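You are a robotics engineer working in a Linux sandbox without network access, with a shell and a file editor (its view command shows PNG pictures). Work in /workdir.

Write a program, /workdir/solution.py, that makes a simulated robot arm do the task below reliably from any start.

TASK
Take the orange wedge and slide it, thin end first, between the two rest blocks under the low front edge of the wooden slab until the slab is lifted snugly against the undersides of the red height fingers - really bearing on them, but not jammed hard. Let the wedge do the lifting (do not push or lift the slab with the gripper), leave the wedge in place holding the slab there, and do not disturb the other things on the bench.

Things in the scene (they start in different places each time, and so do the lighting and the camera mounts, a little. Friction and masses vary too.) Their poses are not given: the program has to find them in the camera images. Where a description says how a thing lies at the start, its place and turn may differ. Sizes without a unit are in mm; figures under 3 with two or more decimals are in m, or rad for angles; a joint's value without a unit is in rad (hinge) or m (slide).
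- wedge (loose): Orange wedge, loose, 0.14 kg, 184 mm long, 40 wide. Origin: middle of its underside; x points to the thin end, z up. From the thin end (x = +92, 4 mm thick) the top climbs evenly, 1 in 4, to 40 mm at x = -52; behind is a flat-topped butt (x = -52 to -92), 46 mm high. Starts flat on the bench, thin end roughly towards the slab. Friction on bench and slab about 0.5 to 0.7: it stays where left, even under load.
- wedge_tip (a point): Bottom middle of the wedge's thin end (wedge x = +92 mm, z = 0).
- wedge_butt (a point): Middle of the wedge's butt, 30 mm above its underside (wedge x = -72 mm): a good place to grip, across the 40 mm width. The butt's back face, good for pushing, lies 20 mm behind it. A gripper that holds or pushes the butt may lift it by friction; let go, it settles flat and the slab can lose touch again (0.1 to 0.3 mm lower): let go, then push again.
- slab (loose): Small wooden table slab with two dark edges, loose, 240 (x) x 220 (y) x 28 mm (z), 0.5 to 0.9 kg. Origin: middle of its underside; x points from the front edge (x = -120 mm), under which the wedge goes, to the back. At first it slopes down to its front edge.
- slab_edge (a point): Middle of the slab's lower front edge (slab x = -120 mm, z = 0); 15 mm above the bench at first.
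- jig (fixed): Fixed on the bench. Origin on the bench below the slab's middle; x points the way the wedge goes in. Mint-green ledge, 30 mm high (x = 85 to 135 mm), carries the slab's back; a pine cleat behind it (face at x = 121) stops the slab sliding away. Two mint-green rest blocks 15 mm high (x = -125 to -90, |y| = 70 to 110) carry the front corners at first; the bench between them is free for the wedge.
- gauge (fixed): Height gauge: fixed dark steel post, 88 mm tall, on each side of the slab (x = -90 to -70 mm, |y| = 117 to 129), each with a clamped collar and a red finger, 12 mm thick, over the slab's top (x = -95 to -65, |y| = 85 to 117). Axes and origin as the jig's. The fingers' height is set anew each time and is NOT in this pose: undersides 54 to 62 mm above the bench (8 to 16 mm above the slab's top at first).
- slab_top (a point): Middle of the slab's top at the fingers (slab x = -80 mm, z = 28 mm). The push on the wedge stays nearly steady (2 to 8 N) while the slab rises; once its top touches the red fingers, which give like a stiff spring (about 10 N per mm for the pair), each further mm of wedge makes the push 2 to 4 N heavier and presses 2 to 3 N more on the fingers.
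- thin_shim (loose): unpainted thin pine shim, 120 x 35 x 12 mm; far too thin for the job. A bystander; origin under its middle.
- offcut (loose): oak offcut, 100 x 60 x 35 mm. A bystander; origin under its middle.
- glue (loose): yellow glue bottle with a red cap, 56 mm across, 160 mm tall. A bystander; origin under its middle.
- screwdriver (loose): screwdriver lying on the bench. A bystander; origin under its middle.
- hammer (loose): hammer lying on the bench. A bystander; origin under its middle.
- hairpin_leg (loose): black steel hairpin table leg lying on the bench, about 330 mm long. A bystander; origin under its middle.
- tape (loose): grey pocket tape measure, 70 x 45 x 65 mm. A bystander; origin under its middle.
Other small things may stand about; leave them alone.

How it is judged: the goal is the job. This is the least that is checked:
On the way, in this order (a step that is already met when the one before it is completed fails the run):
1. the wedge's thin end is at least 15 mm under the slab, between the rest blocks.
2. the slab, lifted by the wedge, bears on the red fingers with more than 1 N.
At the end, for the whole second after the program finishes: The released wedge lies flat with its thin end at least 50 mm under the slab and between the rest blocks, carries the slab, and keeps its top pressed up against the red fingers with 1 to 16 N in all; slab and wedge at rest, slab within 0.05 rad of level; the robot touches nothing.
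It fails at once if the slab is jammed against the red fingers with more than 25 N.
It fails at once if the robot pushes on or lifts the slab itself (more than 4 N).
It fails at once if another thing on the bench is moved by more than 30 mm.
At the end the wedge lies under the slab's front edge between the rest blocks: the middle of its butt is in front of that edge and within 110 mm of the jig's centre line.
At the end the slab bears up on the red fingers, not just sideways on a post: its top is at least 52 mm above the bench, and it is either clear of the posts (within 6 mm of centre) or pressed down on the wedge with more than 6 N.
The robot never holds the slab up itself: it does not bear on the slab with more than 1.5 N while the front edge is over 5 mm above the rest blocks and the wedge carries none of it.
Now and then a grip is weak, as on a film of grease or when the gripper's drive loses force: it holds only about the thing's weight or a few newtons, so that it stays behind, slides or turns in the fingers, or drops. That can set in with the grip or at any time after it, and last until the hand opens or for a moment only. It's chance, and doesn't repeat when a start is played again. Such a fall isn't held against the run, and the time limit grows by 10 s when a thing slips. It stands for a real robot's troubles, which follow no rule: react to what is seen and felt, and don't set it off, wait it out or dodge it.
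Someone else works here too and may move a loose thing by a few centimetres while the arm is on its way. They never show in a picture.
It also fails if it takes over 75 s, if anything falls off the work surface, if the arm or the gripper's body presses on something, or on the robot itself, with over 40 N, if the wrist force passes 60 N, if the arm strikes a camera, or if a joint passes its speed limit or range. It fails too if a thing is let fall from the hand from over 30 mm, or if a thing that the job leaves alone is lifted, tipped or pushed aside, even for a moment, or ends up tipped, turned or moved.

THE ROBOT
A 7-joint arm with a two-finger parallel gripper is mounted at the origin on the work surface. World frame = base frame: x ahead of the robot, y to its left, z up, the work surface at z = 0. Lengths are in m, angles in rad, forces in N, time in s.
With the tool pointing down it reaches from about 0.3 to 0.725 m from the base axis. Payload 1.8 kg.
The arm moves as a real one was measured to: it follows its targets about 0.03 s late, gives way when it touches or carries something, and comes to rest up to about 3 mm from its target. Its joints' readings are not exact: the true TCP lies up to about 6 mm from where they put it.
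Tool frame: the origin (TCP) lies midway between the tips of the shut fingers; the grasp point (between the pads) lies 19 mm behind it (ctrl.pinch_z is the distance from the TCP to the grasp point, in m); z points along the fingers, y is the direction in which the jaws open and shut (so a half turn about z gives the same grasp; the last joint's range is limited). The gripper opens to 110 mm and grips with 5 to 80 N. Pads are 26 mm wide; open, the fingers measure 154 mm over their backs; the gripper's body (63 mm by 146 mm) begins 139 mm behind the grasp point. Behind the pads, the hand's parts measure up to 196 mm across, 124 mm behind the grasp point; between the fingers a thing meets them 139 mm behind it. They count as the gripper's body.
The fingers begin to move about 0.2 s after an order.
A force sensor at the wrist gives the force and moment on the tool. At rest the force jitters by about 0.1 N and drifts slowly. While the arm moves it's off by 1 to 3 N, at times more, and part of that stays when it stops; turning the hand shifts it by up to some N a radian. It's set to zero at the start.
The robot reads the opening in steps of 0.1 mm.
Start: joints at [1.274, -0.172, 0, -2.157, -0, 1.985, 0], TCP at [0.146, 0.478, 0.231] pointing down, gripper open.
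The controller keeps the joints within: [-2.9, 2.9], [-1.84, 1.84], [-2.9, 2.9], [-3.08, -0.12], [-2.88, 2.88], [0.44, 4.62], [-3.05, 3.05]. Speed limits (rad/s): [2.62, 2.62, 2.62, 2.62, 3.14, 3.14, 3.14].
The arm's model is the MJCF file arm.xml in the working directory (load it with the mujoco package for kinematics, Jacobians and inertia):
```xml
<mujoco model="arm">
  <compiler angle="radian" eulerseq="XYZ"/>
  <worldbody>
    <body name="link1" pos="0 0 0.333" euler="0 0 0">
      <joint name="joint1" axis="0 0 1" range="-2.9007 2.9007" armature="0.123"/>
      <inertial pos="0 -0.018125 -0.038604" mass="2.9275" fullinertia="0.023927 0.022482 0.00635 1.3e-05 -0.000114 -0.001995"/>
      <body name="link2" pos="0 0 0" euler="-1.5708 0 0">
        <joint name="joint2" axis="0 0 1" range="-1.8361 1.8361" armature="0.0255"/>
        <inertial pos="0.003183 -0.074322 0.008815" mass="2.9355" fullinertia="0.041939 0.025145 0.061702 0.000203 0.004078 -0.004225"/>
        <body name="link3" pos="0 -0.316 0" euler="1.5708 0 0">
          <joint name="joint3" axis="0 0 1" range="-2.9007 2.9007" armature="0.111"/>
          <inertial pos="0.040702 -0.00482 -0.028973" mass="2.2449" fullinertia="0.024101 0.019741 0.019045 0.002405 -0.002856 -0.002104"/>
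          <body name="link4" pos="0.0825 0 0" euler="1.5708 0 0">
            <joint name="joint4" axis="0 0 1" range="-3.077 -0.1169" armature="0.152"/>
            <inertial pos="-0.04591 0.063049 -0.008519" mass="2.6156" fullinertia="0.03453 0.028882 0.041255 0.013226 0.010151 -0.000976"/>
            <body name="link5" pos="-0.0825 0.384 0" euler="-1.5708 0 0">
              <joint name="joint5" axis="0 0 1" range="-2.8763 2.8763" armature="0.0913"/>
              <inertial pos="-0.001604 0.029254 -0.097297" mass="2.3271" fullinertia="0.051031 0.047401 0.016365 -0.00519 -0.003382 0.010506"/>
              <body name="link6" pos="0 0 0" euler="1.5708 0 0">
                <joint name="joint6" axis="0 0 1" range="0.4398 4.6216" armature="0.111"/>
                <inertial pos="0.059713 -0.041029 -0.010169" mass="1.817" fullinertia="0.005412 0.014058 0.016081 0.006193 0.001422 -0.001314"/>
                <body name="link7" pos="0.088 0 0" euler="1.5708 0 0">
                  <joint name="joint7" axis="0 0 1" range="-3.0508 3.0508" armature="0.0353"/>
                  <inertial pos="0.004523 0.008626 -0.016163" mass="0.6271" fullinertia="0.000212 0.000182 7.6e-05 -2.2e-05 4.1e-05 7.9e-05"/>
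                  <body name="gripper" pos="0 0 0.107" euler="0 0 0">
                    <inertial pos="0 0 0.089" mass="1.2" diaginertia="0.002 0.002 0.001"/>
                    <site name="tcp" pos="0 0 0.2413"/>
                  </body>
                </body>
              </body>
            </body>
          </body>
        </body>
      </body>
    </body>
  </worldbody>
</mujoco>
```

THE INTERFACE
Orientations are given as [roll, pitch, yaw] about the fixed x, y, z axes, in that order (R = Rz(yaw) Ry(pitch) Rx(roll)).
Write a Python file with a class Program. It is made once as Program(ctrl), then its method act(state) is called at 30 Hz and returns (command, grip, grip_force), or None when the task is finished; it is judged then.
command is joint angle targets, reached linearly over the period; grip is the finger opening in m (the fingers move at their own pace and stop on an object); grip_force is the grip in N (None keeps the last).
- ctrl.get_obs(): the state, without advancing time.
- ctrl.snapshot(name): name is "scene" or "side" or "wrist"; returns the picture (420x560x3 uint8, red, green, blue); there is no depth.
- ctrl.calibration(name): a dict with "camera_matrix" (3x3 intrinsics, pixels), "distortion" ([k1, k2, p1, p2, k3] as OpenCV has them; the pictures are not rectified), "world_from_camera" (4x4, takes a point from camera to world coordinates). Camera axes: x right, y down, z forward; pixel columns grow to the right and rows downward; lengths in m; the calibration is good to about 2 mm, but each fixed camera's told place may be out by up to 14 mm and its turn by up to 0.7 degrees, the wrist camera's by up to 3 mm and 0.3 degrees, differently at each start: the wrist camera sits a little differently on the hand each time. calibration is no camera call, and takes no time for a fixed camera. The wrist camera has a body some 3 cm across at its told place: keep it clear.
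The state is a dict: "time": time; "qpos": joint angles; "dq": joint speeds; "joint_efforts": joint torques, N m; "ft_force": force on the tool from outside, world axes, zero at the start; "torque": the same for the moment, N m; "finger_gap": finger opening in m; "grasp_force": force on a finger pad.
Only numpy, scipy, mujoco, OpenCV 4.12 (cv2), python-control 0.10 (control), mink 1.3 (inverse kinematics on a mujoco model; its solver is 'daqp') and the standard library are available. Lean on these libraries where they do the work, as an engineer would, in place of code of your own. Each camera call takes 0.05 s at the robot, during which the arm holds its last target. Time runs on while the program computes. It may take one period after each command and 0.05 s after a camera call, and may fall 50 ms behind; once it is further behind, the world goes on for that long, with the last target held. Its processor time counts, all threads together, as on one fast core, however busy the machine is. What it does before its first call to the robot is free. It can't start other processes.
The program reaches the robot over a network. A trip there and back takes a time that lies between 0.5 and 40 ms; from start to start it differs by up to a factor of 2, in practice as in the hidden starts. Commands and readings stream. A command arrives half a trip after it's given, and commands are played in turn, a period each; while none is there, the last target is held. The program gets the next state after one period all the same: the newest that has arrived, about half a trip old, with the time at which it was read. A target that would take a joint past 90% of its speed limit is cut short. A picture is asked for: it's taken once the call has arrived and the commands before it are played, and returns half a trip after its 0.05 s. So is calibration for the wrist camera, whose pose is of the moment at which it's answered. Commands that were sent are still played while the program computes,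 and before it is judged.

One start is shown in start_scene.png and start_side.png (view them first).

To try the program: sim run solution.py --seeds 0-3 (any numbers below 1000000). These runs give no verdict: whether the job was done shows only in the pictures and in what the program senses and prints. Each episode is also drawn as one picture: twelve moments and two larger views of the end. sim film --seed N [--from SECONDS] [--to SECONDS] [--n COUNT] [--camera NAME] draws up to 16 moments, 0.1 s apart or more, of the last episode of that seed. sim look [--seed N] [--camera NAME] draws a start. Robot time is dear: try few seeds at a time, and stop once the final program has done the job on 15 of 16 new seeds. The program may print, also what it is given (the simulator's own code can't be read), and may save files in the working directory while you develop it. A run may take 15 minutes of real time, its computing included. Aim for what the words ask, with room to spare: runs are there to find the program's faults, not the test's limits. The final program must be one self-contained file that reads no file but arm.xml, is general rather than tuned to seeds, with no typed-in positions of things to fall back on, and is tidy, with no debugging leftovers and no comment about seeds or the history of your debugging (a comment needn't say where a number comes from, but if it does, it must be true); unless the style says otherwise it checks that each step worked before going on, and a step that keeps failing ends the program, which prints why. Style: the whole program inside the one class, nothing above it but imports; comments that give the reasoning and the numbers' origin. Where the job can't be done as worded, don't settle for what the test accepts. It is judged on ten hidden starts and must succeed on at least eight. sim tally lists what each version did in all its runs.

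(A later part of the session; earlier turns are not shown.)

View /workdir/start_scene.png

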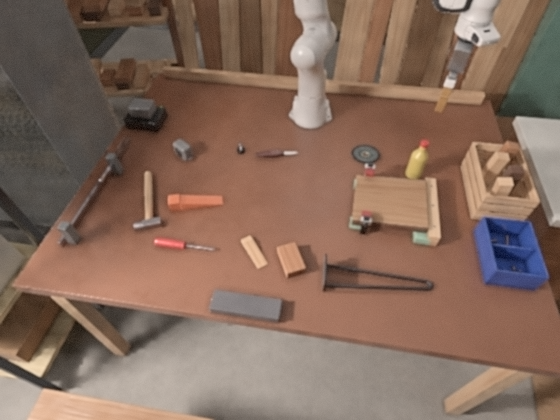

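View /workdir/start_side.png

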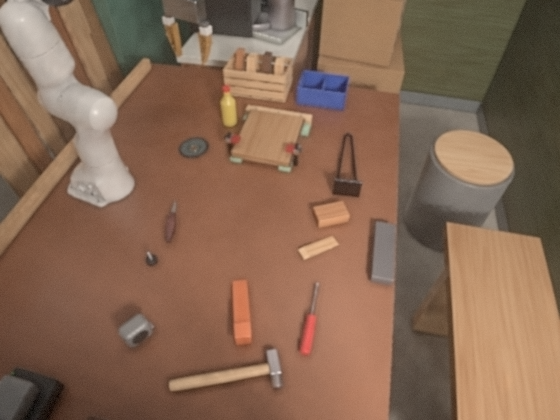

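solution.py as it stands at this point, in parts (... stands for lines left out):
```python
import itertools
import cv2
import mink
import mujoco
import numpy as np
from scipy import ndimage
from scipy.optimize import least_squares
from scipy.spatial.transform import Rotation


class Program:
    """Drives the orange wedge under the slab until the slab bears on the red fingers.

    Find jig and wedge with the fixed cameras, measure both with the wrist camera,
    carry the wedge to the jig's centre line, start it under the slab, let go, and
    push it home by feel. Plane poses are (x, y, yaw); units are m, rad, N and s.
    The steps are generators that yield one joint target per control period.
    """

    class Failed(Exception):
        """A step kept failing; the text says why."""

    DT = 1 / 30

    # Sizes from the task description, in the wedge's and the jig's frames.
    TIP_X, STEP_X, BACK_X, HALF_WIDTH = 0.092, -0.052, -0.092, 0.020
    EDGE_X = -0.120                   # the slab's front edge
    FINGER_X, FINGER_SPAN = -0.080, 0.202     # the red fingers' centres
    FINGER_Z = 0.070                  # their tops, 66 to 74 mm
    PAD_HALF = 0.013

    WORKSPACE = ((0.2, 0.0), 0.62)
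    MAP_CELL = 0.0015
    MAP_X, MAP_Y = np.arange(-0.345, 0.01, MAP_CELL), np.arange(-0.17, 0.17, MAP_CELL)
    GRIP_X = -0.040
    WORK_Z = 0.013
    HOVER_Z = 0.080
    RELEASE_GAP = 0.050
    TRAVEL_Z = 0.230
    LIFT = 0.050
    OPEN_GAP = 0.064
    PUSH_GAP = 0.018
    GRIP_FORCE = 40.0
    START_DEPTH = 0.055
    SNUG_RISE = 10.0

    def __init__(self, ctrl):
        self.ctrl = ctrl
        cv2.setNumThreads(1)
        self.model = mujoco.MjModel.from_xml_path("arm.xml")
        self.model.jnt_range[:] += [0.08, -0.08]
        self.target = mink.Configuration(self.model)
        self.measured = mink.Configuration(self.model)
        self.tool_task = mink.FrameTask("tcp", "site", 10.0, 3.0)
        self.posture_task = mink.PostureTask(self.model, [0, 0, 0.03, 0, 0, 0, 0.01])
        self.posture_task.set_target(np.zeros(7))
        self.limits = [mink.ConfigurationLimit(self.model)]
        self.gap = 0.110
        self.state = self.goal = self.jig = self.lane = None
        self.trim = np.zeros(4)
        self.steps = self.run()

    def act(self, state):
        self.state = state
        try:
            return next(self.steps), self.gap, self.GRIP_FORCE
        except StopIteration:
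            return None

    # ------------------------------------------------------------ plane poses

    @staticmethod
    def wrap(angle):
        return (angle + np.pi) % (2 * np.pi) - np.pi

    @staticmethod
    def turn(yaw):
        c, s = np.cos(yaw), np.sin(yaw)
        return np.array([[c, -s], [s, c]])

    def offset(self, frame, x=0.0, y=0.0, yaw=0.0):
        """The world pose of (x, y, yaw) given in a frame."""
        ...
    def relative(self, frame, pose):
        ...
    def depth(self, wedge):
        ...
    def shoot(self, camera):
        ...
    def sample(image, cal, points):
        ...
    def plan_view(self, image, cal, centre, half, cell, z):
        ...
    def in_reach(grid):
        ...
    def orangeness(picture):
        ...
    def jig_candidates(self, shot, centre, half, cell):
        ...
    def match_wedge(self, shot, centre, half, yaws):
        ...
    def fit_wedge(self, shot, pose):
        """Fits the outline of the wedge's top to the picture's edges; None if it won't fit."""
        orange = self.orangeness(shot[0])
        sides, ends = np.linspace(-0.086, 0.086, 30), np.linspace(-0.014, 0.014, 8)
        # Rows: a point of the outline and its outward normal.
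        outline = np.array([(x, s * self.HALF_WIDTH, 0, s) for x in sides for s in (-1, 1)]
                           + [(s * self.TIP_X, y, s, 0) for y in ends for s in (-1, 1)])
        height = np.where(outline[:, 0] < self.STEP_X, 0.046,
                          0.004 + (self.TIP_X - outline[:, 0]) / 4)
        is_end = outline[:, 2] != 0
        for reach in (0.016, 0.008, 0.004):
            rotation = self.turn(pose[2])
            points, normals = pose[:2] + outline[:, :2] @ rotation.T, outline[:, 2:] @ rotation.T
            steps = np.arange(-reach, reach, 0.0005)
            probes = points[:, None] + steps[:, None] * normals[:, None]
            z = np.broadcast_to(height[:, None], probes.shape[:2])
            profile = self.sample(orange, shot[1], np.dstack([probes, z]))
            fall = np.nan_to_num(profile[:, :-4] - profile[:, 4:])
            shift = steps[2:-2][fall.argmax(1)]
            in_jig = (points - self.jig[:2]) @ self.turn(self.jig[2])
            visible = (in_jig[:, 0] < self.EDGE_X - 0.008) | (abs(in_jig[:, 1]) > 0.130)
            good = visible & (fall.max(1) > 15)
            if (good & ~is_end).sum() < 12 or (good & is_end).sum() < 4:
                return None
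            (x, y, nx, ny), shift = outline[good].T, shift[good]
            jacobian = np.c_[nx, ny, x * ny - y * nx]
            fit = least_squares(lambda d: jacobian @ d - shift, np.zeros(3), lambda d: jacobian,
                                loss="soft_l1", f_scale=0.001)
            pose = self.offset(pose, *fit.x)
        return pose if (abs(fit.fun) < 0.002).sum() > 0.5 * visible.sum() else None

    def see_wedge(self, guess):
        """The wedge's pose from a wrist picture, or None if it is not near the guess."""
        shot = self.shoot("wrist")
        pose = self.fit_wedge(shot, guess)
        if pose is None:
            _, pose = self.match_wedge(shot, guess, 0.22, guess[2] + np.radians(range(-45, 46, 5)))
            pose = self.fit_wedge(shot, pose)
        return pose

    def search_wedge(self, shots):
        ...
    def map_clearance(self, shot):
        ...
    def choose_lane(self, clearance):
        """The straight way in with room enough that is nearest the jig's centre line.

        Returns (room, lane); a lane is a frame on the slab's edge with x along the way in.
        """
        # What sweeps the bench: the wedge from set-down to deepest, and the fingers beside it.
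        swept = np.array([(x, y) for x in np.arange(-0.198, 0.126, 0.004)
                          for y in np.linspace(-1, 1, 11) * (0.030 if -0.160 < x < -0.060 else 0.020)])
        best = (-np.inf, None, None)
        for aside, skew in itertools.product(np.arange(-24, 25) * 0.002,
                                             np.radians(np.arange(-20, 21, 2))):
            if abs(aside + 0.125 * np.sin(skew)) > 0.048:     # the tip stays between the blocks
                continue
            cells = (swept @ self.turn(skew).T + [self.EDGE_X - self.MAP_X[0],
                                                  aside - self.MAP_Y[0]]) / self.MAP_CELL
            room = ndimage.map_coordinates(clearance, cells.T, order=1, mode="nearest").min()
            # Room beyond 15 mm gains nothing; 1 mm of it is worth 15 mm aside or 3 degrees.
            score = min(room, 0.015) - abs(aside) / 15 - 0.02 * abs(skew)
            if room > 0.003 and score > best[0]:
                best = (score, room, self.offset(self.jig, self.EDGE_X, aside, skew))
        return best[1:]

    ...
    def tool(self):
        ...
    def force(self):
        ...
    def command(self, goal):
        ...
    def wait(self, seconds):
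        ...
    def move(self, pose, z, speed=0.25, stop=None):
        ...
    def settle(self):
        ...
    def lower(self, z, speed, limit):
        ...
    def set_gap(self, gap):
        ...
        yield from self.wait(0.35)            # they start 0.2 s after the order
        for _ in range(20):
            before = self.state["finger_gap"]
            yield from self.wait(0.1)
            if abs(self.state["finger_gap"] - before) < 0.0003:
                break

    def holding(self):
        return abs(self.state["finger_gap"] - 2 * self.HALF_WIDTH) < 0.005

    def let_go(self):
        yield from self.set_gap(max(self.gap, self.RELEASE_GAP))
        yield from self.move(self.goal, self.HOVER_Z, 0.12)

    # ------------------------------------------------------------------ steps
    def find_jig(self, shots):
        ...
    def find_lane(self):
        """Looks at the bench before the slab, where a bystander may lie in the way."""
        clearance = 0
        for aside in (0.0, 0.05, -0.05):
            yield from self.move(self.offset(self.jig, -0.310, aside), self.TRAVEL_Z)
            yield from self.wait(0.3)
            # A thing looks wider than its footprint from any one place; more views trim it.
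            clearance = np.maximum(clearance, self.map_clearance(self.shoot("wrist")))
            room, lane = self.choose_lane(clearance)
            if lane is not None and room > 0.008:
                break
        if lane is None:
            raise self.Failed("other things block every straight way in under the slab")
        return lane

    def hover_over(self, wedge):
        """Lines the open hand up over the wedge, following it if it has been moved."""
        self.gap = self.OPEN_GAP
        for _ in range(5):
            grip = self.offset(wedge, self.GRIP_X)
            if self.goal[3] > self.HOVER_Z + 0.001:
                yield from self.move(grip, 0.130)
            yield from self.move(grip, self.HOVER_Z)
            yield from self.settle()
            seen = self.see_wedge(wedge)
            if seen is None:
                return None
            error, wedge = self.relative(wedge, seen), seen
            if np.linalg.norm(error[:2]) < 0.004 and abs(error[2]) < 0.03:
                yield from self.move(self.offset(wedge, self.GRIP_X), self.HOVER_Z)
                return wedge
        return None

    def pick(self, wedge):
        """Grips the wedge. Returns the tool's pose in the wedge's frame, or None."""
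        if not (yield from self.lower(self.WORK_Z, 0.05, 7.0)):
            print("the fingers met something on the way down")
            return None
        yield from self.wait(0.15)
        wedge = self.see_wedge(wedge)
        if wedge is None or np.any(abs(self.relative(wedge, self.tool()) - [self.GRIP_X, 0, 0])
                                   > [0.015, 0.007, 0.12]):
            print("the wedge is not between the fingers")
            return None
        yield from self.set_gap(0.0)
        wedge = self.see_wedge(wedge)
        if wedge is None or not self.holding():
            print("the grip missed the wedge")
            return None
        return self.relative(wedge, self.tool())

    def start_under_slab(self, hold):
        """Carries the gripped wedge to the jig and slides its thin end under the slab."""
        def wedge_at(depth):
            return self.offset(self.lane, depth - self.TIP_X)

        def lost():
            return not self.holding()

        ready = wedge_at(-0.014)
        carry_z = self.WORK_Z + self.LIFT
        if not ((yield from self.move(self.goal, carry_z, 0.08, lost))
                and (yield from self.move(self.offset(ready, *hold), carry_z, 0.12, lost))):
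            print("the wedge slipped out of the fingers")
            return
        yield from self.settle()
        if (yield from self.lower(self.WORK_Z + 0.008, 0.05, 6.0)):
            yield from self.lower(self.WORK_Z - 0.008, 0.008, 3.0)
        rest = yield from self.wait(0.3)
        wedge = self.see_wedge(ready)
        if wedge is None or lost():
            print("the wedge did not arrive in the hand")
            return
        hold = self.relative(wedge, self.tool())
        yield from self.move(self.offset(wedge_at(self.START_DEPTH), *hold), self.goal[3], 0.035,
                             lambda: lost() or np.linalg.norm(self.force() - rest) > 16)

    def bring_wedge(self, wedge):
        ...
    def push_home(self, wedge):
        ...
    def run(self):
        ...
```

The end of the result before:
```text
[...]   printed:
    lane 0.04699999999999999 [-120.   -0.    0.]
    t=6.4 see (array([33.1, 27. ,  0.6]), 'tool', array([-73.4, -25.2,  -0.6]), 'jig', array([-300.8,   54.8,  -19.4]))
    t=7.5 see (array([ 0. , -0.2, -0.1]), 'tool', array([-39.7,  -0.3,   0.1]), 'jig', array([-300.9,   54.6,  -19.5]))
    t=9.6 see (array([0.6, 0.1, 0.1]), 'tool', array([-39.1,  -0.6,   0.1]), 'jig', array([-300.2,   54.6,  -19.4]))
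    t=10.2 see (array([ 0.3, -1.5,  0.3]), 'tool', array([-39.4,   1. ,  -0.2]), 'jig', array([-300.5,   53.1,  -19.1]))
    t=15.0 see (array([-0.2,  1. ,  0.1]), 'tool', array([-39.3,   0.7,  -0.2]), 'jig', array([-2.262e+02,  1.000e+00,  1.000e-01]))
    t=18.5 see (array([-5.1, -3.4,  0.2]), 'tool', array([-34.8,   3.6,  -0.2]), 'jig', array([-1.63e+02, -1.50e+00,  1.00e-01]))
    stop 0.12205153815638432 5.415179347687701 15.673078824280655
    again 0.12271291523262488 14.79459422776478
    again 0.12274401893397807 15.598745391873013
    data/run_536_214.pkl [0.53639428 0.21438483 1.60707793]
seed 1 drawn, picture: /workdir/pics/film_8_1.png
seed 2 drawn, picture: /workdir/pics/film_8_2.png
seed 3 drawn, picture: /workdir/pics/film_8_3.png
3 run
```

```bash
cd /workdir; cat > plot.py <<'E'
import pickle,sys,numpy as np,matplotlib.pyplot as plt
from solution import Program
P=Program(None); fs=sys.argv[1:]
fig,A=plt.subplots(4,len(fs),figsize=(7.5*len(fs),15),squeeze=False)
for k,f in enumerate(fs):
    log,sh,(jig,lane)=pickle.load(open(f,'rb')); a=A[:,k]
    t=np.array([l[0]['time'] for l in log]); F=np.array([l[0]['ft_force'] for l in log]); F[:,:2]=F[:,:2]@P.turn(lane[2])
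    T=np.array([np.r_[P.relative(lane,l[2]),l[2][3]] for l in log]); G=np.array([np.r_[P.relative(lane,l[1]),l[1][3]] for l in log])
    gap=np.array([l[0]['finger_gap'] for l in log])
    m=t>11
    a[0].plot(t[m],F[m]*[-1,1,1]);a[0].grid();a[0].set_title(f);a[0].legend(['push','side','z'])
    a[1].plot(t[m],(T-G)[m]*[1e3,1e3,57,1e3]);a[1].set_ylim(-8,8);a[1].grid();a[1].legend(['ex','ey','eyaw','ez'])
    a[2].plot(t[m],T[m,3]*1e3,t[m],T[m,1]*1e3,t[m],gap[m]*1e3,t[m],[l[0]['grasp_force'] for l,x in zip(log,m) if x]);a[2].set_ylim(-10,70);a[2].grid()
    m=(gap<0.03)&(T[:,3]<0.03)
    a[3].plot(T[m,0]*1e3+197,-F[m,0],'.-',ms=2,lw=.5);a[3].plot(T[m,0]*1e3+197,F[m,2],'.',ms=1);a[3].grid()
plt.tight_layout();plt.savefig('p.png',dpi=90)
E
python plot.py data/run_642_287.pkl data/run_461_266.pkl data/run_536_214.pkl
```

View /workdir/p.png

View /workdir/pics/film_8_1.png

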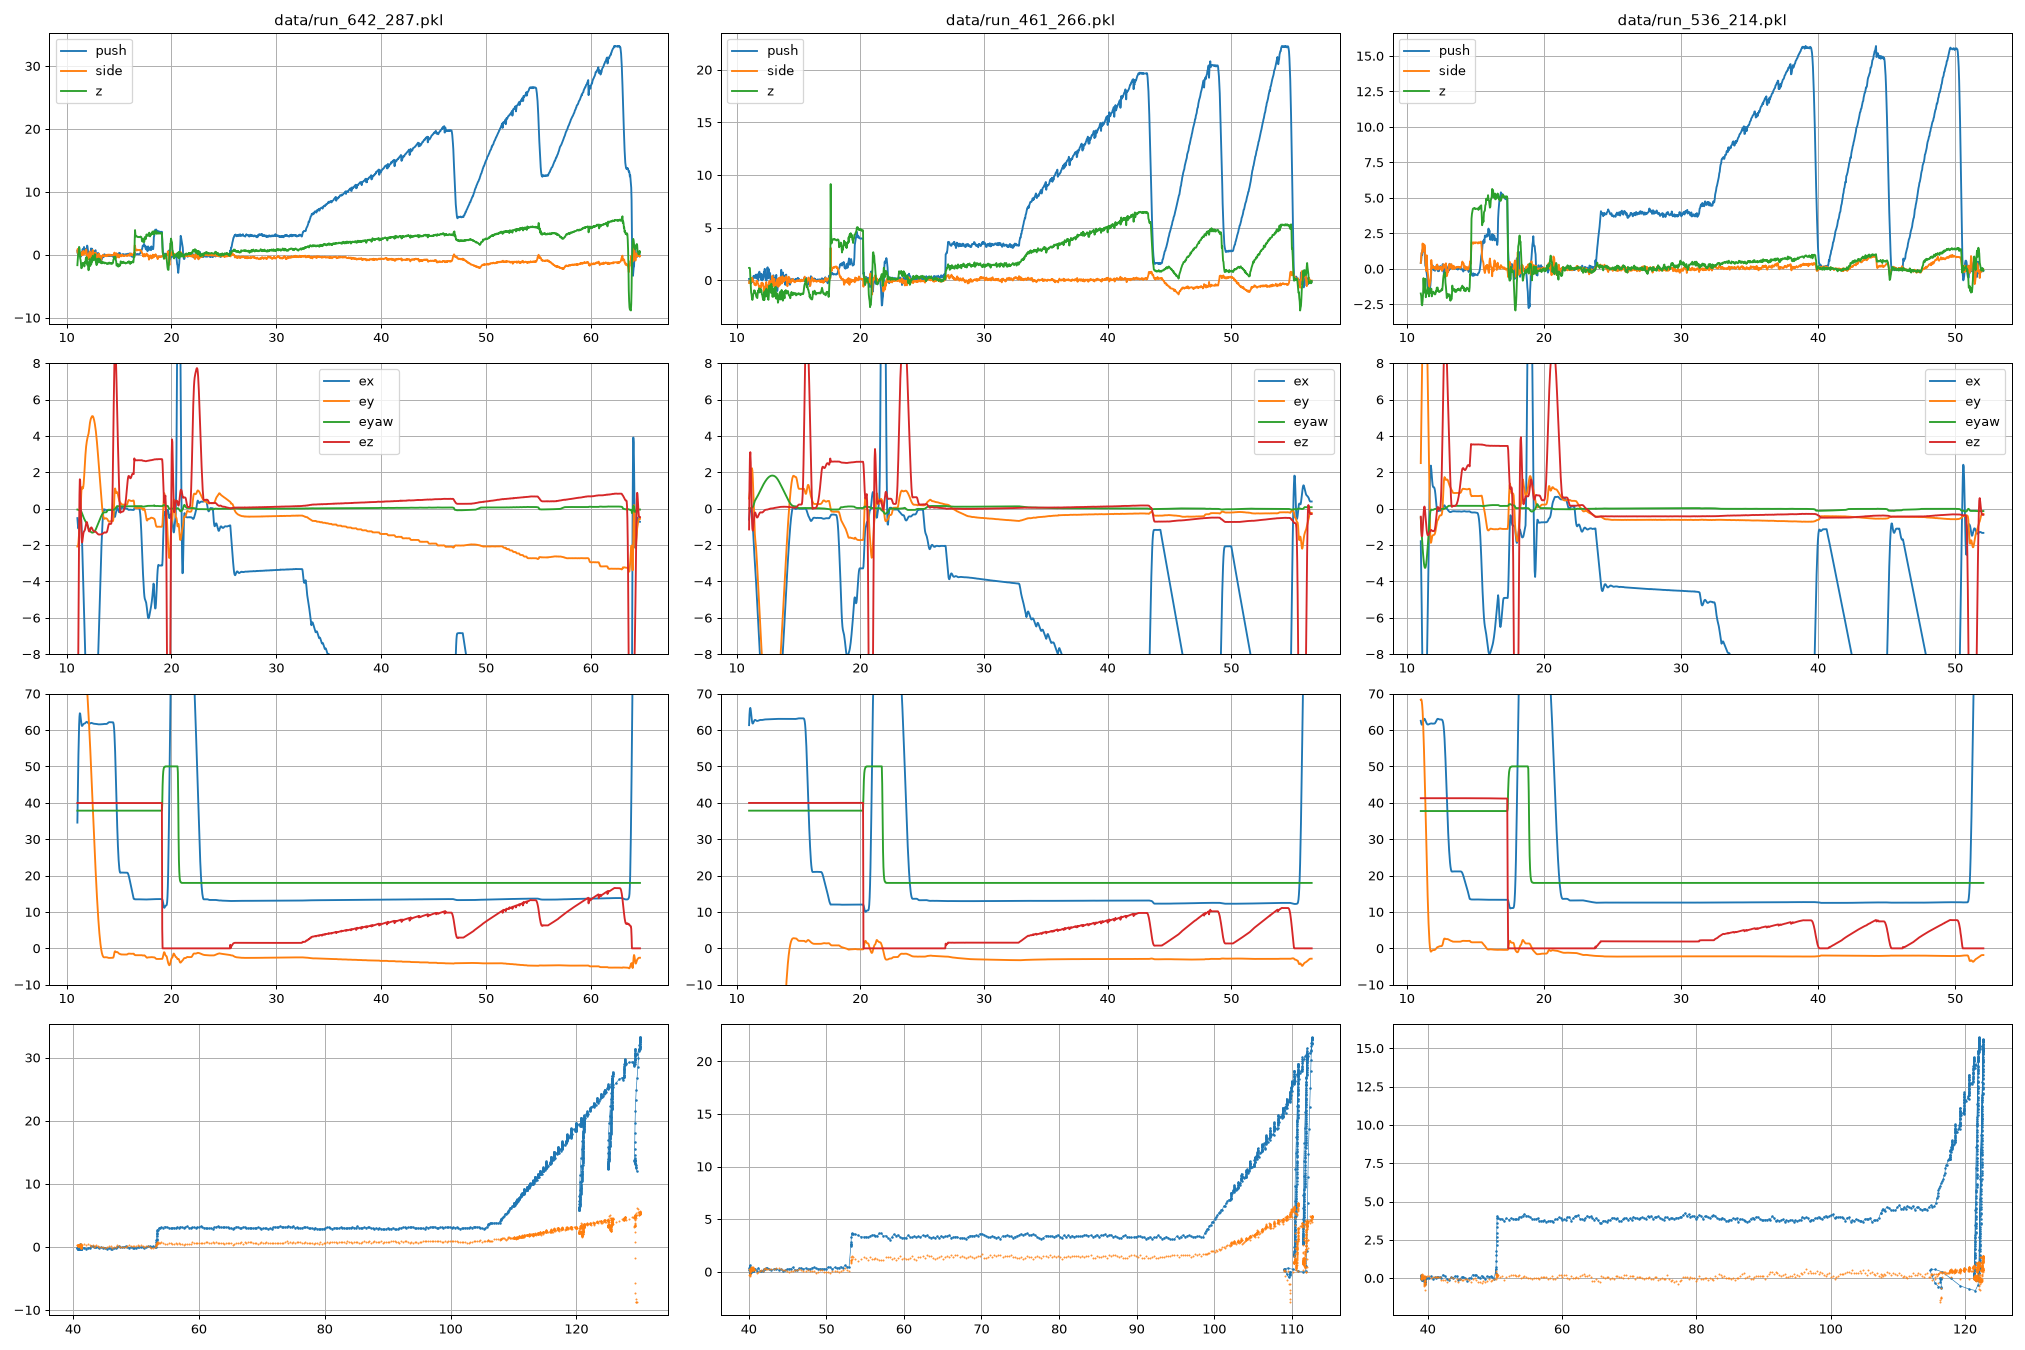

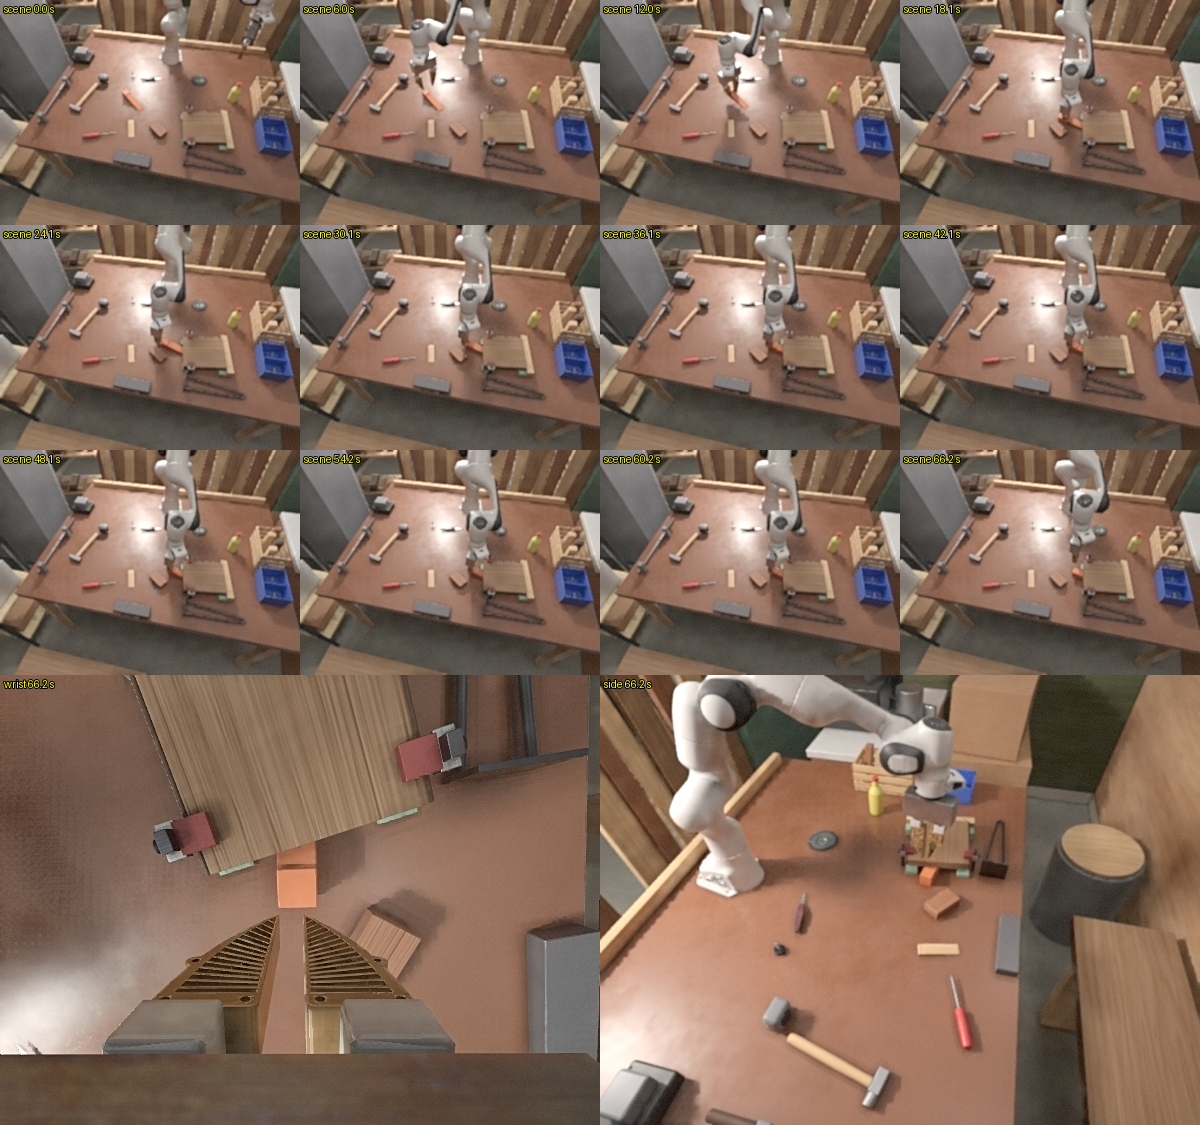

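```bash
cd /workdir; cat > t4.py <<'E'
import pickle,sys,glob,numpy as np
from solution import Program
P=Program(None)
for f in sys.argv[1:]:
    log,sh,(jig,lane)=pickle.load(open(f,'rb'))
    F=np.array([l[0]['ft_force'] for l in log]); F[:,:2]=F[:,:2]@P.turn(lane[2])
    T=np.array([np.r_[P.relative(lane,l[2]),l[2][3]] for l in log]); gap=np.array([l[0]['finger_gap'] for l in log])
    d=T[:,0]+0.132
    m=(abs(gap-.039)<.003)&(T[:,3]<.02)&(d>0)&(d<.036)&(abs(T[:,1])<.006)
    print(f,'bench mu',-F[m,0].mean()/(F[m,2].mean()+1.37), F[m].mean(0))
    m=np.where((gap<.03)&(T[:,3]<.03))[0]; x=T[m,0]*1e3+197; p=-F[m,0]
    k=np.argmax(p>14); s=(np.arange(len(p))<k)&(p>6); print('  slope',np.polyfit(x[s],p[s],1)[0],'fz slope',np.polyfit(x[s],F[m,2][s],1)[0])
E
python t4.py data/run_*
```

```text
data/run_461_266.pkl bench mu 0.30647684808767367 [-1.58556635 -0.07492102  3.80352734]
  slope 1.1440780766934926 fz slope 0.3531442934940818
data/run_536_214.pkl bench mu 0.3652145381599984 [-2.33167565  0.15161047  5.01439986]
  slope 1.5450992996021866 fz slope 0.06896357621775286
data/run_642_287.pkl bench mu 0.22951880019329038 [-1.05984248 -0.21251891  3.24767174]
  slope 1.1805786147533401 fz slope 0.19438241810154405
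```

```bash
cd /workdir; cat > t5.py <<'E'
import pickle,sys,numpy as np,mujoco
m=mujoco.MjModel.from_xml_path('arm.xml');d=mujoco.MjData(m)
for f in sys.argv[1:]:
    log,sh,(jig,lane)=pickle.load(open(f,'rb')); X=[];Y=[]
    for l in log:
        s=l[0]
        if s['finger_gap']<.03 and l[2][3]<.02:
            d.qpos[:]=s['qpos'];mujoco.mj_forward(m,d);J=np.zeros((3,7));mujoco.mj_jacSite(m,d,J,None,0)
            X.append(-J.T@s['ft_force']);Y.append(s['joint_efforts']-d.qfrc_bias)
    X=np.array(X);Y=np.array(Y); k=np.argmax(abs(X[:,0])>0.6*abs(X[:,0]).max())
    print([round(np.polyfit(X[100:k,j],Y[100:k,j],1)[0],2) for j in (0,2)])
E
python t5.py data/run_*
```

```text
[np.float64(1.0), np.float64(0.9)]
[np.float64(1.0), np.float64(0.99)]
[np.float64(0.98), np.float64(0.95)]
```

```bash
cd /workdir; python - <<'E'
s=open('solution.py').read()

a=s.index('    """Drives the orange'); b=s.index('    def act(')
s=s[:a]+'''    """Drives the orange wedge under the slab until the slab bears on the red fingers.

    Find jig and wedge with the fixed cameras and measure them with the wrist camera,
    choose a way in that misses the bystanders, start the wedge under the slab, let go,
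    and push it home by feel. Plane poses are (x, y, yaw); units are m, rad, N and s.
    The steps are generators that yield one joint target per control period.
    """

    class Failed(Exception):
        """A step kept failing; the text says why."""

    DT = 1 / 30

    # Sizes from the task description, in the wedge's and the jig's frames.
    TIP_X, STEP_X, BACK_X, HALF_WIDTH = 0.092, -0.052, -0.092, 0.020
    EDGE_X = -0.120                           # the slab's front edge
    FINGER_X, FINGER_SPAN = -0.080, 0.202     # the red fingers' centres
    FINGER_Z = 0.070                          # their tops, 66 to 74 mm
    PAD_HALF = 0.013

    WORKSPACE = ((0.2, 0.0), 0.62)    # centre and half side of a square round the arm's reach
    MAP_CELL = 0.0015                 # the obstacle map's grid, in the jig's frame
    MAP_X, MAP_Y = np.arange(-0.345, 0.01, MAP_CELL), np.arange(-0.17, 0.17, MAP_CELL)

    GRIP_X = -0.040        # near the centre of mass (-26 mm), where the sides are still 37 mm high
    GRIP_FORCE = 40.0
    OPEN_GAP = 0.064       # 12 mm each side of the wedge: other things may lie close by
    RELEASE_GAP = 0.050
    PUSH_GAP = 0.018       # two fingers apart on the 40 mm back face keep the wedge straight
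    WORK_Z = 0.013         # fingertips clear the bench even if the TCP is 6 + 3 mm off
    HOVER_Z = 0.080        # above the butt (46 mm) and the tape measure (65 mm)
    TRAVEL_Z = 0.230       # above the glue bottle (160 mm)
    LIFT = 0.050           # the carried wedge clears the offcut (35 mm)

    # Depth is how far the thin end is under the slab. By the given sizes the wedge meets the
    # slab at 44 mm, and the slab meets the fingers somewhere from 84 to 122 mm.
    READY_DEPTH = -0.014
    START_DEPTH = 0.055
    EARLIEST_TOUCH, DEEPEST = 0.070, 0.136    # widened for skew and measuring error
    # The push steps up by at most 1.4 N when the slab passes level and pivots on its back
    # edge; more than that is the fingers. They then carry 1.5 to 4 N, depending on friction,
    # and each further mm adds about 2 N whatever the friction: some 8 N in the end, the
    # middle of the 1 to 16 N asked for.
    TOUCH_RISE, SNUG_TRAVEL = 2.0, 0.0025
    SNUG_RISE = (3.5, 12.0)                   # the least and most extra push when snug
    PUSH_LIMIT = 21.0                         # the heaviest steady push (8 N) and that most

    def __init__(self, ctrl):
        self.ctrl = ctrl
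        cv2.setNumThreads(1)
        model = mujoco.MjModel.from_xml_path("arm.xml")
        model.jnt_range[:] += [0.08, -0.08]       # stay off the joint stops
        self.target = mink.Configuration(model)
        self.measured = mink.Configuration(model)
        self.tool_task = mink.FrameTask("tcp", "site", 10.0, 3.0)
        # The spare joint keeps the elbow upright, swinging it only to relieve the last joint.
        self.posture_task = mink.PostureTask(model, [0, 0, 0.03, 0, 0, 0, 0.01])
        self.posture_task.set_target(np.zeros(7))
        self.limits = [mink.ConfigurationLimit(model)]
        self.gap = 0.110
        self.state = self.goal = self.jig = self.lane = None
        self.trim = np.zeros(4)
        self.steps = self.run()

'''+s[b:]

a=s.index('        is_end = outline'); b=s.index('    def see_wedge')
s=s[:a]+'''        side, tip, back = outline[:, 2] == 0, outline[:, 2] > 0, outline[:, 2] < 0
        for reach in (0.016, 0.008, 0.004):
            rotation = self.turn(pose[2])
            points, normals = pose[:2] + outline[:, :2] @ rotation.T, outline[:, 2:] @ rotation.T
            steps = np.arange(-reach, reach + 0.005, 0.0005)
            probes = points[:, None] + steps[:, None] * normals[:, None]
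            z = np.broadcast_to(height[:, None], probes.shape[:2])
            profile = self.sample(orange, shot[1], np.dstack([probes, z]))
            # An edge is a fall over 2 mm that lasts 5 mm more; the butt's step is only a line.
            fall = np.nan_to_num(profile[:, :-14] - profile[:, 4:-10])
            fall *= profile[:, :-14] - profile[:, 14:] > 20
            shift = steps[2:-12][fall.argmax(1)]
            in_jig = (points - self.jig[:2]) @ self.turn(self.jig[2])
            visible = (in_jig[:, 0] < self.EDGE_X - 0.008) | (abs(in_jig[:, 1]) > 0.130)
            end = tip if visible[tip].all() else back
            good = visible & (fall.max(1) > 15)
            if (good & side).sum() < 10 or (good & end).sum() < 4:
                return None
            (x, y, nx, ny), shift = outline[good].T, shift[good]
            jacobian = np.c_[nx, ny, x * ny - y * nx]
            fit = least_squares(lambda d: jacobian @ d - shift, np.zeros(3), lambda d: jacobian,
                                loss="soft_l1", f_scale=0.001)
            pose = self.offset(pose, *fit.x)
        return pose if (abs(fit.fun) < 0.0025).sum() > 0.5 * visible.sum() else None

'''+s[b:]

s=s.replace('''        swept = np.array([(x, y) for x in np.arange(-0.198, 0.126, 0.004)
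                          for y in np.linspace(-1, 1, 11) * (0.030 if -0.160 < x < -0.060 else 0.020)])
''','''        swept = np.array([(x, y * (0.030 if -0.160 < x < -0.060 else self.HALF_WIDTH))
                          for x in np.arange(-0.198, 0.126, 0.004) for y in np.linspace(-1, 1, 11)])
''')
s=s.replace('''    def holding(self):
        return abs(self.state["finger_gap"] - 2 * self.HALF_WIDTH) < 0.005
''','''    def hand_empty(self):
        return abs(self.state["finger_gap"] - 2 * self.HALF_WIDTH) > 0.005
''').replace("not self.holding():\n            print(\"the grip","self.hand_empty():\n            print(\"the grip")

a=s.index('    def start_under_slab')
s=s[:a]+'''    def carry(self, pose):
        """Lifts the gripped wedge and sets it down with the tool at a pose.

        Returns whether it came to lie on the bench, still in the hand.
        """
        carry_z = self.WORK_Z + self.LIFT
        if not ((yield from self.move(self.goal, carry_z, 0.08, self.hand_empty))
                and (yield from self.move(pose, carry_z, 0.14, self.hand_empty))):
            return False
        yield from self.settle()
        # 12 N is enough to press flat a wedge that has turned nose down in the fingers.
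        if (yield from self.lower(self.WORK_Z + 0.005, 0.05, 12.0)):
            yield from self.lower(self.WORK_Z - 0.008, 0.012, 3.0)
        return not self.hand_empty() and self.tool()[3] < self.WORK_Z + 0.008

    def start_under_slab(self, hold):
        """Takes the gripped wedge to the lane and slides its thin end under the slab."""
        def tool_at(depth):
            return self.offset(self.offset(self.lane, depth - self.TIP_X), *hold)

        def slide(pose):
            rest = yield from self.wait(0.2)
            yield from self.move(pose, self.goal[3], 0.045, lambda: (
                self.hand_empty() or np.linalg.norm(self.force() - rest) > 14))

        # A wedge that already reaches under the slab has to come out before it is lifted.
        x, y, skew = self.relative(self.jig, self.offset(self.goal, self.TIP_X - hold[0]))
        if x > self.EDGE_X - 0.012 and abs(y) < 0.130:
            yield from slide(self.offset(self.goal, (self.EDGE_X - 0.025 - x) / np.cos(skew)))
        origin = self.goal.copy()
        if not (yield from self.carry(tool_at(self.READY_DEPTH))):
            if self.hand_empty():
                print("the wedge slipped out of the fingers")
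            else:
                print("the wedge did not come down to the bench; taking it back")
                yield from self.carry(origin)
                self.lane = None
            return
        # Seen again, because it may have moved in the fingers.
        yield from self.wait(0.1)
        wedge = self.see_wedge(self.offset(self.lane, self.READY_DEPTH - self.TIP_X))
        if wedge is None:
            print("the wedge is not seen lying in the lane")
            return
        hold = self.relative(wedge, self.tool())
        yield from slide(tool_at(self.START_DEPTH))

    def started(self, wedge):
        """Whether the wedge lies along the lane with its thin end under the slab."""
        _, aside, skew = self.relative(self.lane, wedge)
        return self.depth(wedge) > 0.020 and abs(aside) < 0.012 and abs(skew) < 0.07

    def get_behind(self, wedge):
        """Puts the fingertips down 10 mm behind the butt; returns whether they got there."""
        self.gap = self.PUSH_GAP
        yield from self.move(self.offset(wedge, self.BACK_X - self.PAD_HALF - 0.010), self.HOVER_Z)
        yield from self.settle()
        if (yield from self.lower(self.WORK_Z, 0.06, 7.0)):
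            return True
        print("the fingers met something behind the wedge")
        yield from self.move(self.goal, self.HOVER_Z, 0.12)
        return False

    def bring_wedge(self, wedge):
        """Repeats pick and carry until the wedge is started and the fingers stand behind it."""
        for _ in range(5):
            if self.lane is None:
                self.lane = yield from self.find_lane()
            if wedge is None:
                # Clear the fixed cameras' view and search afresh.
                yield from self.move(self.goal, self.TRAVEL_Z)
                yield from self.wait(0.2)
                wedge = self.search_wedge([self.shoot("scene"), self.shoot("side")])
            wedge = yield from self.hover_over(wedge)
            if wedge is None:
                print("the wedge is not where it was expected")
                continue
            if not self.started(wedge):
                hold = yield from self.pick(wedge)
                if hold is not None:
                    yield from self.start_under_slab(hold)
                yield from self.let_go()
                yield from self.wait(0.2)
                wedge = self.see_wedge(self.offset(self.tool(), -self.GRIP_X))
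            if (wedge is not None and self.lane is not None and self.started(wedge)
                    and (yield from self.get_behind(wedge))):
                return wedge
        raise self.Failed("the wedge could not be started under the slab")

    def pushed_depth(self):
        """The wedge's depth while the fingers are against its back face."""
        return self.depth(self.offset(self.tool(), self.PAD_HALF - self.BACK_X))

    def advance(self, speed, rest):
        """One period's move along the tool's x; returns the push, less the reading at rest."""
        yield self.command(np.r_[self.offset(self.goal, speed * self.DT), self.goal[3]])
        return (rest - self.force())[:2] @ self.turn(self.goal[2])[:, 0]

    def back_off(self, distance):
        """Unloads the arm, which gives about 1 mm per N, and clears the butt by a distance."""
        lag = self.relative(self.goal, self.tool())[0]
        yield from self.move(self.offset(self.goal, lag - distance), self.goal[3], 0.03)

    def push_until_snug(self, wedge):
        """Pushes until the slab bears on the fingers; returns the final and the steady push."""
        rest = yield from self.wait(0.4)
        loaded_from = max(self.depth(wedge) + 0.005, 0.052)    # the wedge carries the slab
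        depths, pushes = [], []
        steady = touch = None
        last = self.relative(self.lane, self.goal)[0] + 0.200  # in case the arm does not follow
        while self.relative(self.lane, self.goal)[0] < last:
            pushes.append((yield from self.advance(0.011 if touch is None else 0.004, rest)))
            depths.append(self.pushed_depth())
            depth, push = depths[-1], np.mean(pushes[-3:])
            if push > self.PUSH_LIMIT or depth > self.DEEPEST:
                break
            if touch is None:
                # The steady push is that of a little while ago, before any rise began.
                earlier = [p for d, p in zip(depths, pushes)
                           if max(loaded_from, depth - 0.012) < d < depth - 0.003]
                if len(earlier) >= 8 and depth > self.EARLIEST_TOUCH:
                    steady = np.median(earlier)
                    touch = depth if push - steady > self.TOUCH_RISE else None
            elif depth > touch + self.SNUG_TRAVEL or push - steady > self.SNUG_RISE[1]:
                if push - steady > self.SNUG_RISE[0]:
                    return push, steady
                touch = None              # a bump, not a spring: carry on
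        yield from self.back_off(0.008)
        raise self.Failed(f"the red fingers were not felt: {push:.1f} N at {depth * 1000:.0f} mm")

    def push_home(self, wedge):
        """Pushes the wedge snug, then lets go and pushes again until it stays put."""
        snug, steady = yield from self.push_until_snug(wedge)
        yield from self.wait(0.2)
        depth = self.pushed_depth()
        for _ in range(3):
            # Let go, the wedge settles flat; the same push again takes up what that lost.
            yield from self.back_off(0.003)
            rest = yield from self.wait(0.4)
            push = 0.0
            while push < snug - 0.5 and self.pushed_depth() < depth + 0.003:
                push = yield from self.advance(0.009 if push < snug - 3 else 0.003, rest)
            yield from self.wait(0.2)
            gain, depth = self.pushed_depth() - depth, self.pushed_depth()
            if gain < 0.001:
                yield from self.back_off(0.008)
                print(f"Snug: {depth * 1000:.0f} mm under the slab; the push rose from "
                      f"{steady:.1f} to {snug:.1f} N, and repeating it gained {gain * 1000:.1f} mm")
                return
        yield from self.back_off(0.008)
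        raise self.Failed("the wedge gives way again after each push")

    def run(self):
        self.target.update(np.asarray(self.state["qpos"]))
        self.goal = self.tool()
        try:
            shots = [self.shoot("scene"), self.shoot("side")]
            self.jig = yield from self.find_jig(shots)
            wedge = yield from self.bring_wedge(self.search_wedge(shots))
            yield from self.push_home(wedge)
        except self.Failed as reason:
            print("Stopped:", reason)
        yield from self.move(self.goal, max(self.goal[3], self.HOVER_Z), 0.12)
        yield from self.wait(0.3)
'''
s=s.replace('''        clearance = 0
''','''        if self.goal[3] < self.TRAVEL_Z - 0.001:
            yield from self.move(self.goal, self.TRAVEL_Z)
        clearance = 0
''')
s=s.replace("yield from self.move(grip, 0.130)","yield from self.move(grip, 0.130)     # stay above the gauge posts (88 mm)")
open('solution.py','w').write(s)
E
cat > t6.py <<'E'
import pickle,glob,numpy as np
from solution import Program
P=Program(None)
for f in glob.glob('data/run_*'):
    log,sh,(P.jig,P.lane)=pickle.load(open(f,'rb'))
    for s in sh:
        if len(s)>5 and s[6] is not None:
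            shot=(s[1].astype(np.float32),s[2]); out=[]
            for dx in (0,.01,.025,.04,-.025,-.04):
                P.shoot=lambda n:shot
                p=P.see_wedge(P.offset(s[6],dx,0.002)); out.append(None if p is None else round(float(np.linalg.norm(P.relative(s[6],p)[:2])*1e3),1))
            print(f,round(s[3],1),out)
# kinematics
P.state={'qpos':[1.274,-.172,0,-2.157,0,1.985,0]}
rng=np.random.default_rng(0);worst=[0,0,0]
for i in range(40):
    P.target.update(np.array(P.state['qpos']));P.goal=P.tool()
    jig=np.array([rng.uniform(.41,.68),rng.uniform(.13,.36),rng.uniform(1.05,1.85)]);w=np.array([rng.uniform(.38,.65),rng.uniform(-.38,-.05),rng.uniform(.6,2.2)])
    prev=P.target.q.copy()
    for pose,z in [(P.offset(jig,-.12),.23),(P.offset(jig,-.31),.23),(P.offset(w,-.04),.13),(P.offset(w,-.04),.013),(P.offset(jig,-.266),.063),(P.offset(jig,-.28),.013)]:
        for q in P.move(pose,z):
            worst[0]=max(worst[0],abs(q-prev).max()*30);prev=q
        T=P.target.get_transform_frame_to_world('tcp','site');e=np.linalg.norm(T.translation()-np.r_[pose[:2],z])
        if e>3e-4: print(pose,z,e,np.round(q,2))
print(worst)
E
python t6.py
```

```text
data/run_642_287.pkl 7.0 [0.2, 0.0, 0.1, 0.1, 0.1, 0.0]
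data/run_642_287.pkl 7.9 [0.0, 0.0, 0.0, 0.0, 0.0, 0.0]
data/run_642_287.pkl 10.1 [0.1, 0.1, 0.1, 0.1, 0.1, 0.1]
data/run_642_287.pkl 10.6 [0.2, 0.0, 0.0, 0.0, 0.0, 0.1]
data/run_642_287.pkl 16.8 [0.0, 0.0, 0.1, 45.2, 0.0, 0.1]
data/run_642_287.pkl 20.3 [0.2, 0.1, None, None, None, None]
data/run_461_266.pkl 6.7 [0.4, 0.5, 0.5, 0.3, 0.5, 0.4]
data/run_461_266.pkl 7.6 [0.7, 0.6, 0.6, 0.6, 0.6, 0.7]
data/run_461_266.pkl 9.7 [0.1, 0.1, None, None, None, 0.0]
data/run_461_266.pkl 10.4 [0.1, 0.0, None, None, None, None]
data/run_461_266.pkl 17.9 [0.1, 0.1, 0.1, 51.1, 0.1, 0.0]
data/run_461_266.pkl 21.4 [0.0, 0.0, None, None, None, None]
data/run_536_214.pkl 6.4 [0.0, 0.1, 0.0, 0.1, 0.1, 0.0]
data/run_536_214.pkl 7.5 [0.1, 0.0, 0.0, 0.0, 0.1, 0.0]
data/run_536_214.pkl 9.6 [0.2, 0.0, 0.0, 0.0, 0.1, 0.0]
data/run_536_214.pkl 10.2 [0.0, 0.1, 0.1, 0.1, 0.1, 0.1]
data/run_536_214.pkl 15.0 [0.1, 0.0, 0.1, 50.4, 0.1, 0.1]
data/run_536_214.pkl 18.5 [0.1, 0.0, 0.0, 52.3, 0.1, 0.0]
[np.float64(3.4341259706561362), 0, 0]
```

```bash
cd /workdir; python - <<'E'
s=open('solution.py').read()
s=s.replace('''sides, ends = np.linspace(-0.086, 0.086, 30), np.linspace(-0.014, 0.014, 8)
        # Rows: a point of the outline and its outward normal.
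''','''sides, ends = np.linspace(-0.119, 0.085, 35), np.linspace(-0.014, 0.014, 8)
        # Rows: a point of the outline and its outward normal. The sides run on past the butt,
        # where edges would betray a fit that has taken the butt's step for its back.
''')
s=s.replace('''        side, tip, back = outline[:, 2] == 0, outline[:, 2] > 0, outline[:, 2] < 0
''','''        side, tip, back = outline[:, 2] == 0, outline[:, 2] > 0, outline[:, 2] < 0
        beyond = outline[:, 0] < self.BACK_X
''')
s=s.replace('''            good = visible & (fall.max(1) > 15)
''','''            found = fall.max(1) > 15
            runs_on = np.mean((found & (abs(shift) < 0.003))[beyond])
            good = visible & found & ~beyond
''')
s=s.replace('''        return pose if (abs(fit.fun) < 0.0025).sum() > 0.5 * visible.sum() else None
''','''        agreeing = (abs(fit.fun) < 0.0025).sum() / (visible & ~beyond).sum()
        return pose if agreeing > 0.5 and runs_on < 0.35 else None
''')
s=s.replace('''        if pose is None:
            _, pose = self.match_wedge(shot, guess, 0.22, guess[2] + np.radians(range(-45, 46, 5)))
            pose = self.fit_wedge(shot, pose)
        return pose
''','''        if pose is not None:
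            return pose
        _, match = self.match_wedge(shot, guess, 0.22, guess[2] + np.radians(range(-45, 46, 5)))
        # A partly hidden wedge is hard to place lengthwise, so try along its axis too.
        for along, start in itertools.product((0, -0.02, 0.02, -0.04, 0.04), (match, guess)):
            pose = self.fit_wedge(shot, self.offset(start, along))
            if pose is not None:
                break
        return pose
''')
open('solution.py','w').write(s)
t=open('t6.py').read()
t=t.replace("worst[0]=max(","(abs(q-prev).max()*30>2) and print('fast',i,np.round(pose,2),z,np.round(q,2),np.round((q-prev)*30,1));worst[0]=max(")
open('t6.py','w').write(t)
E
python t6.py | cut -c1-200 | head -50
```

```text
data/run_642_287.pkl 7.0 [0.1, 0.1, 0.1, 0.0, 0.1, 0.1]
data/run_642_287.pkl 7.9 [0.0, 0.0, 0.0, 0.0, 0.0, 0.1]
data/run_642_287.pkl 10.1 [0.1, 0.0, 0.1, 0.2, 0.2, 0.2]
data/run_642_287.pkl 10.6 [0.1, 0.1, 0.1, 0.1, 0.1, 0.1]
data/run_642_287.pkl 16.8 [0.0, 0.1, 0.0, 0.0, 0.1, 0.1]
data/run_642_287.pkl 20.3 [0.2, 0.1, 0.2, 0.2, 0.2, 0.3]
data/run_461_266.pkl 6.7 [0.4, 0.4, 0.5, 0.4, 0.5, 0.4]
data/run_461_266.pkl 7.6 [0.6, 0.6, 0.6, 0.6, 0.7, 0.6]
data/run_461_266.pkl 9.7 [0.1, 0.1, 0.1, 0.1, 0.1, 0.0]
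data/run_461_266.pkl 10.4 [0.1, 0.1, 0.1, 0.1, 0.1, 0.0]
data/run_461_266.pkl 17.9 [0.1, 0.1, 0.1, 51.0, 0.1, 0.1]
data/run_461_266.pkl 21.4 [0.0, 0.0, 0.1, 0.0, 0.0, 0.1]
data/run_536_214.pkl 6.4 [0.0, 0.1, 0.0, 0.1, 0.1, 0.0]
data/run_536_214.pkl 7.5 [0.1, 0.0, 0.0, 0.0, 0.1, 0.0]
data/run_536_214.pkl 9.6 [0.1, 0.1, 0.0, 0.0, 0.1, 0.0]
data/run_536_214.pkl 10.2 [0.0, 0.0, 0.1, 0.0, 0.0, 0.1]
data/run_536_214.pkl 15.0 [0.0, 0.1, 0.1, 50.3, 0.0, 0.1]
data/run_536_214.pkl 18.5 [0.1, 0.1, 0.0, 0.1, 0.1, 0.0]
fast 25 [ 0.3  -0.02  1.11] 0.063 [ 0.04 -0.59 -0.17 -3.   -0.14  2.4  -1.11] [ 2.3 -0.4 -2.7 -0.1 -2.3 -0.3  1.9]
fast 25 [ 0.3  -0.02  1.11] 0.063 [ 0.13 -0.61 -0.28 -3.   -0.23  2.39 -1.04] [ 2.9 -0.5 -3.4 -0.  -2.9 -0.4  2.2]
fast 25 [ 0.29 -0.04  1.11] 0.013 [ 0.34 -0.64 -0.55 -3.   -0.47  2.37 -0.88] [ 1.5 -0.2 -2.   0.  -1.8 -0.   1.1]
fast 25 [ 0.29 -0.04  1.11] 0.013 [ 0.4  -0.65 -0.62 -3.   -0.53  2.37 -0.84] [ 1.6 -0.2 -2.2  0.  -1.9 -0.   1.2]
fast 25 [ 0.29 -0.04  1.11] 0.013 [ 0.45 -0.66 -0.7  -3.   -0.6   2.37 -0.8 ] [ 1.5 -0.2 -2.2  0.  -1.9 -0.   1.1]
fast 25 [ 0.29 -0.04  1.11] 0.013 [ 0.49 -0.66 -0.77 -3.   -0.66  2.37 -0.77] [ 1.4 -0.2 -2.1  0.  -1.8  0.   1. ]
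[np.float64(3.4341259706561362), 0, 0]
```

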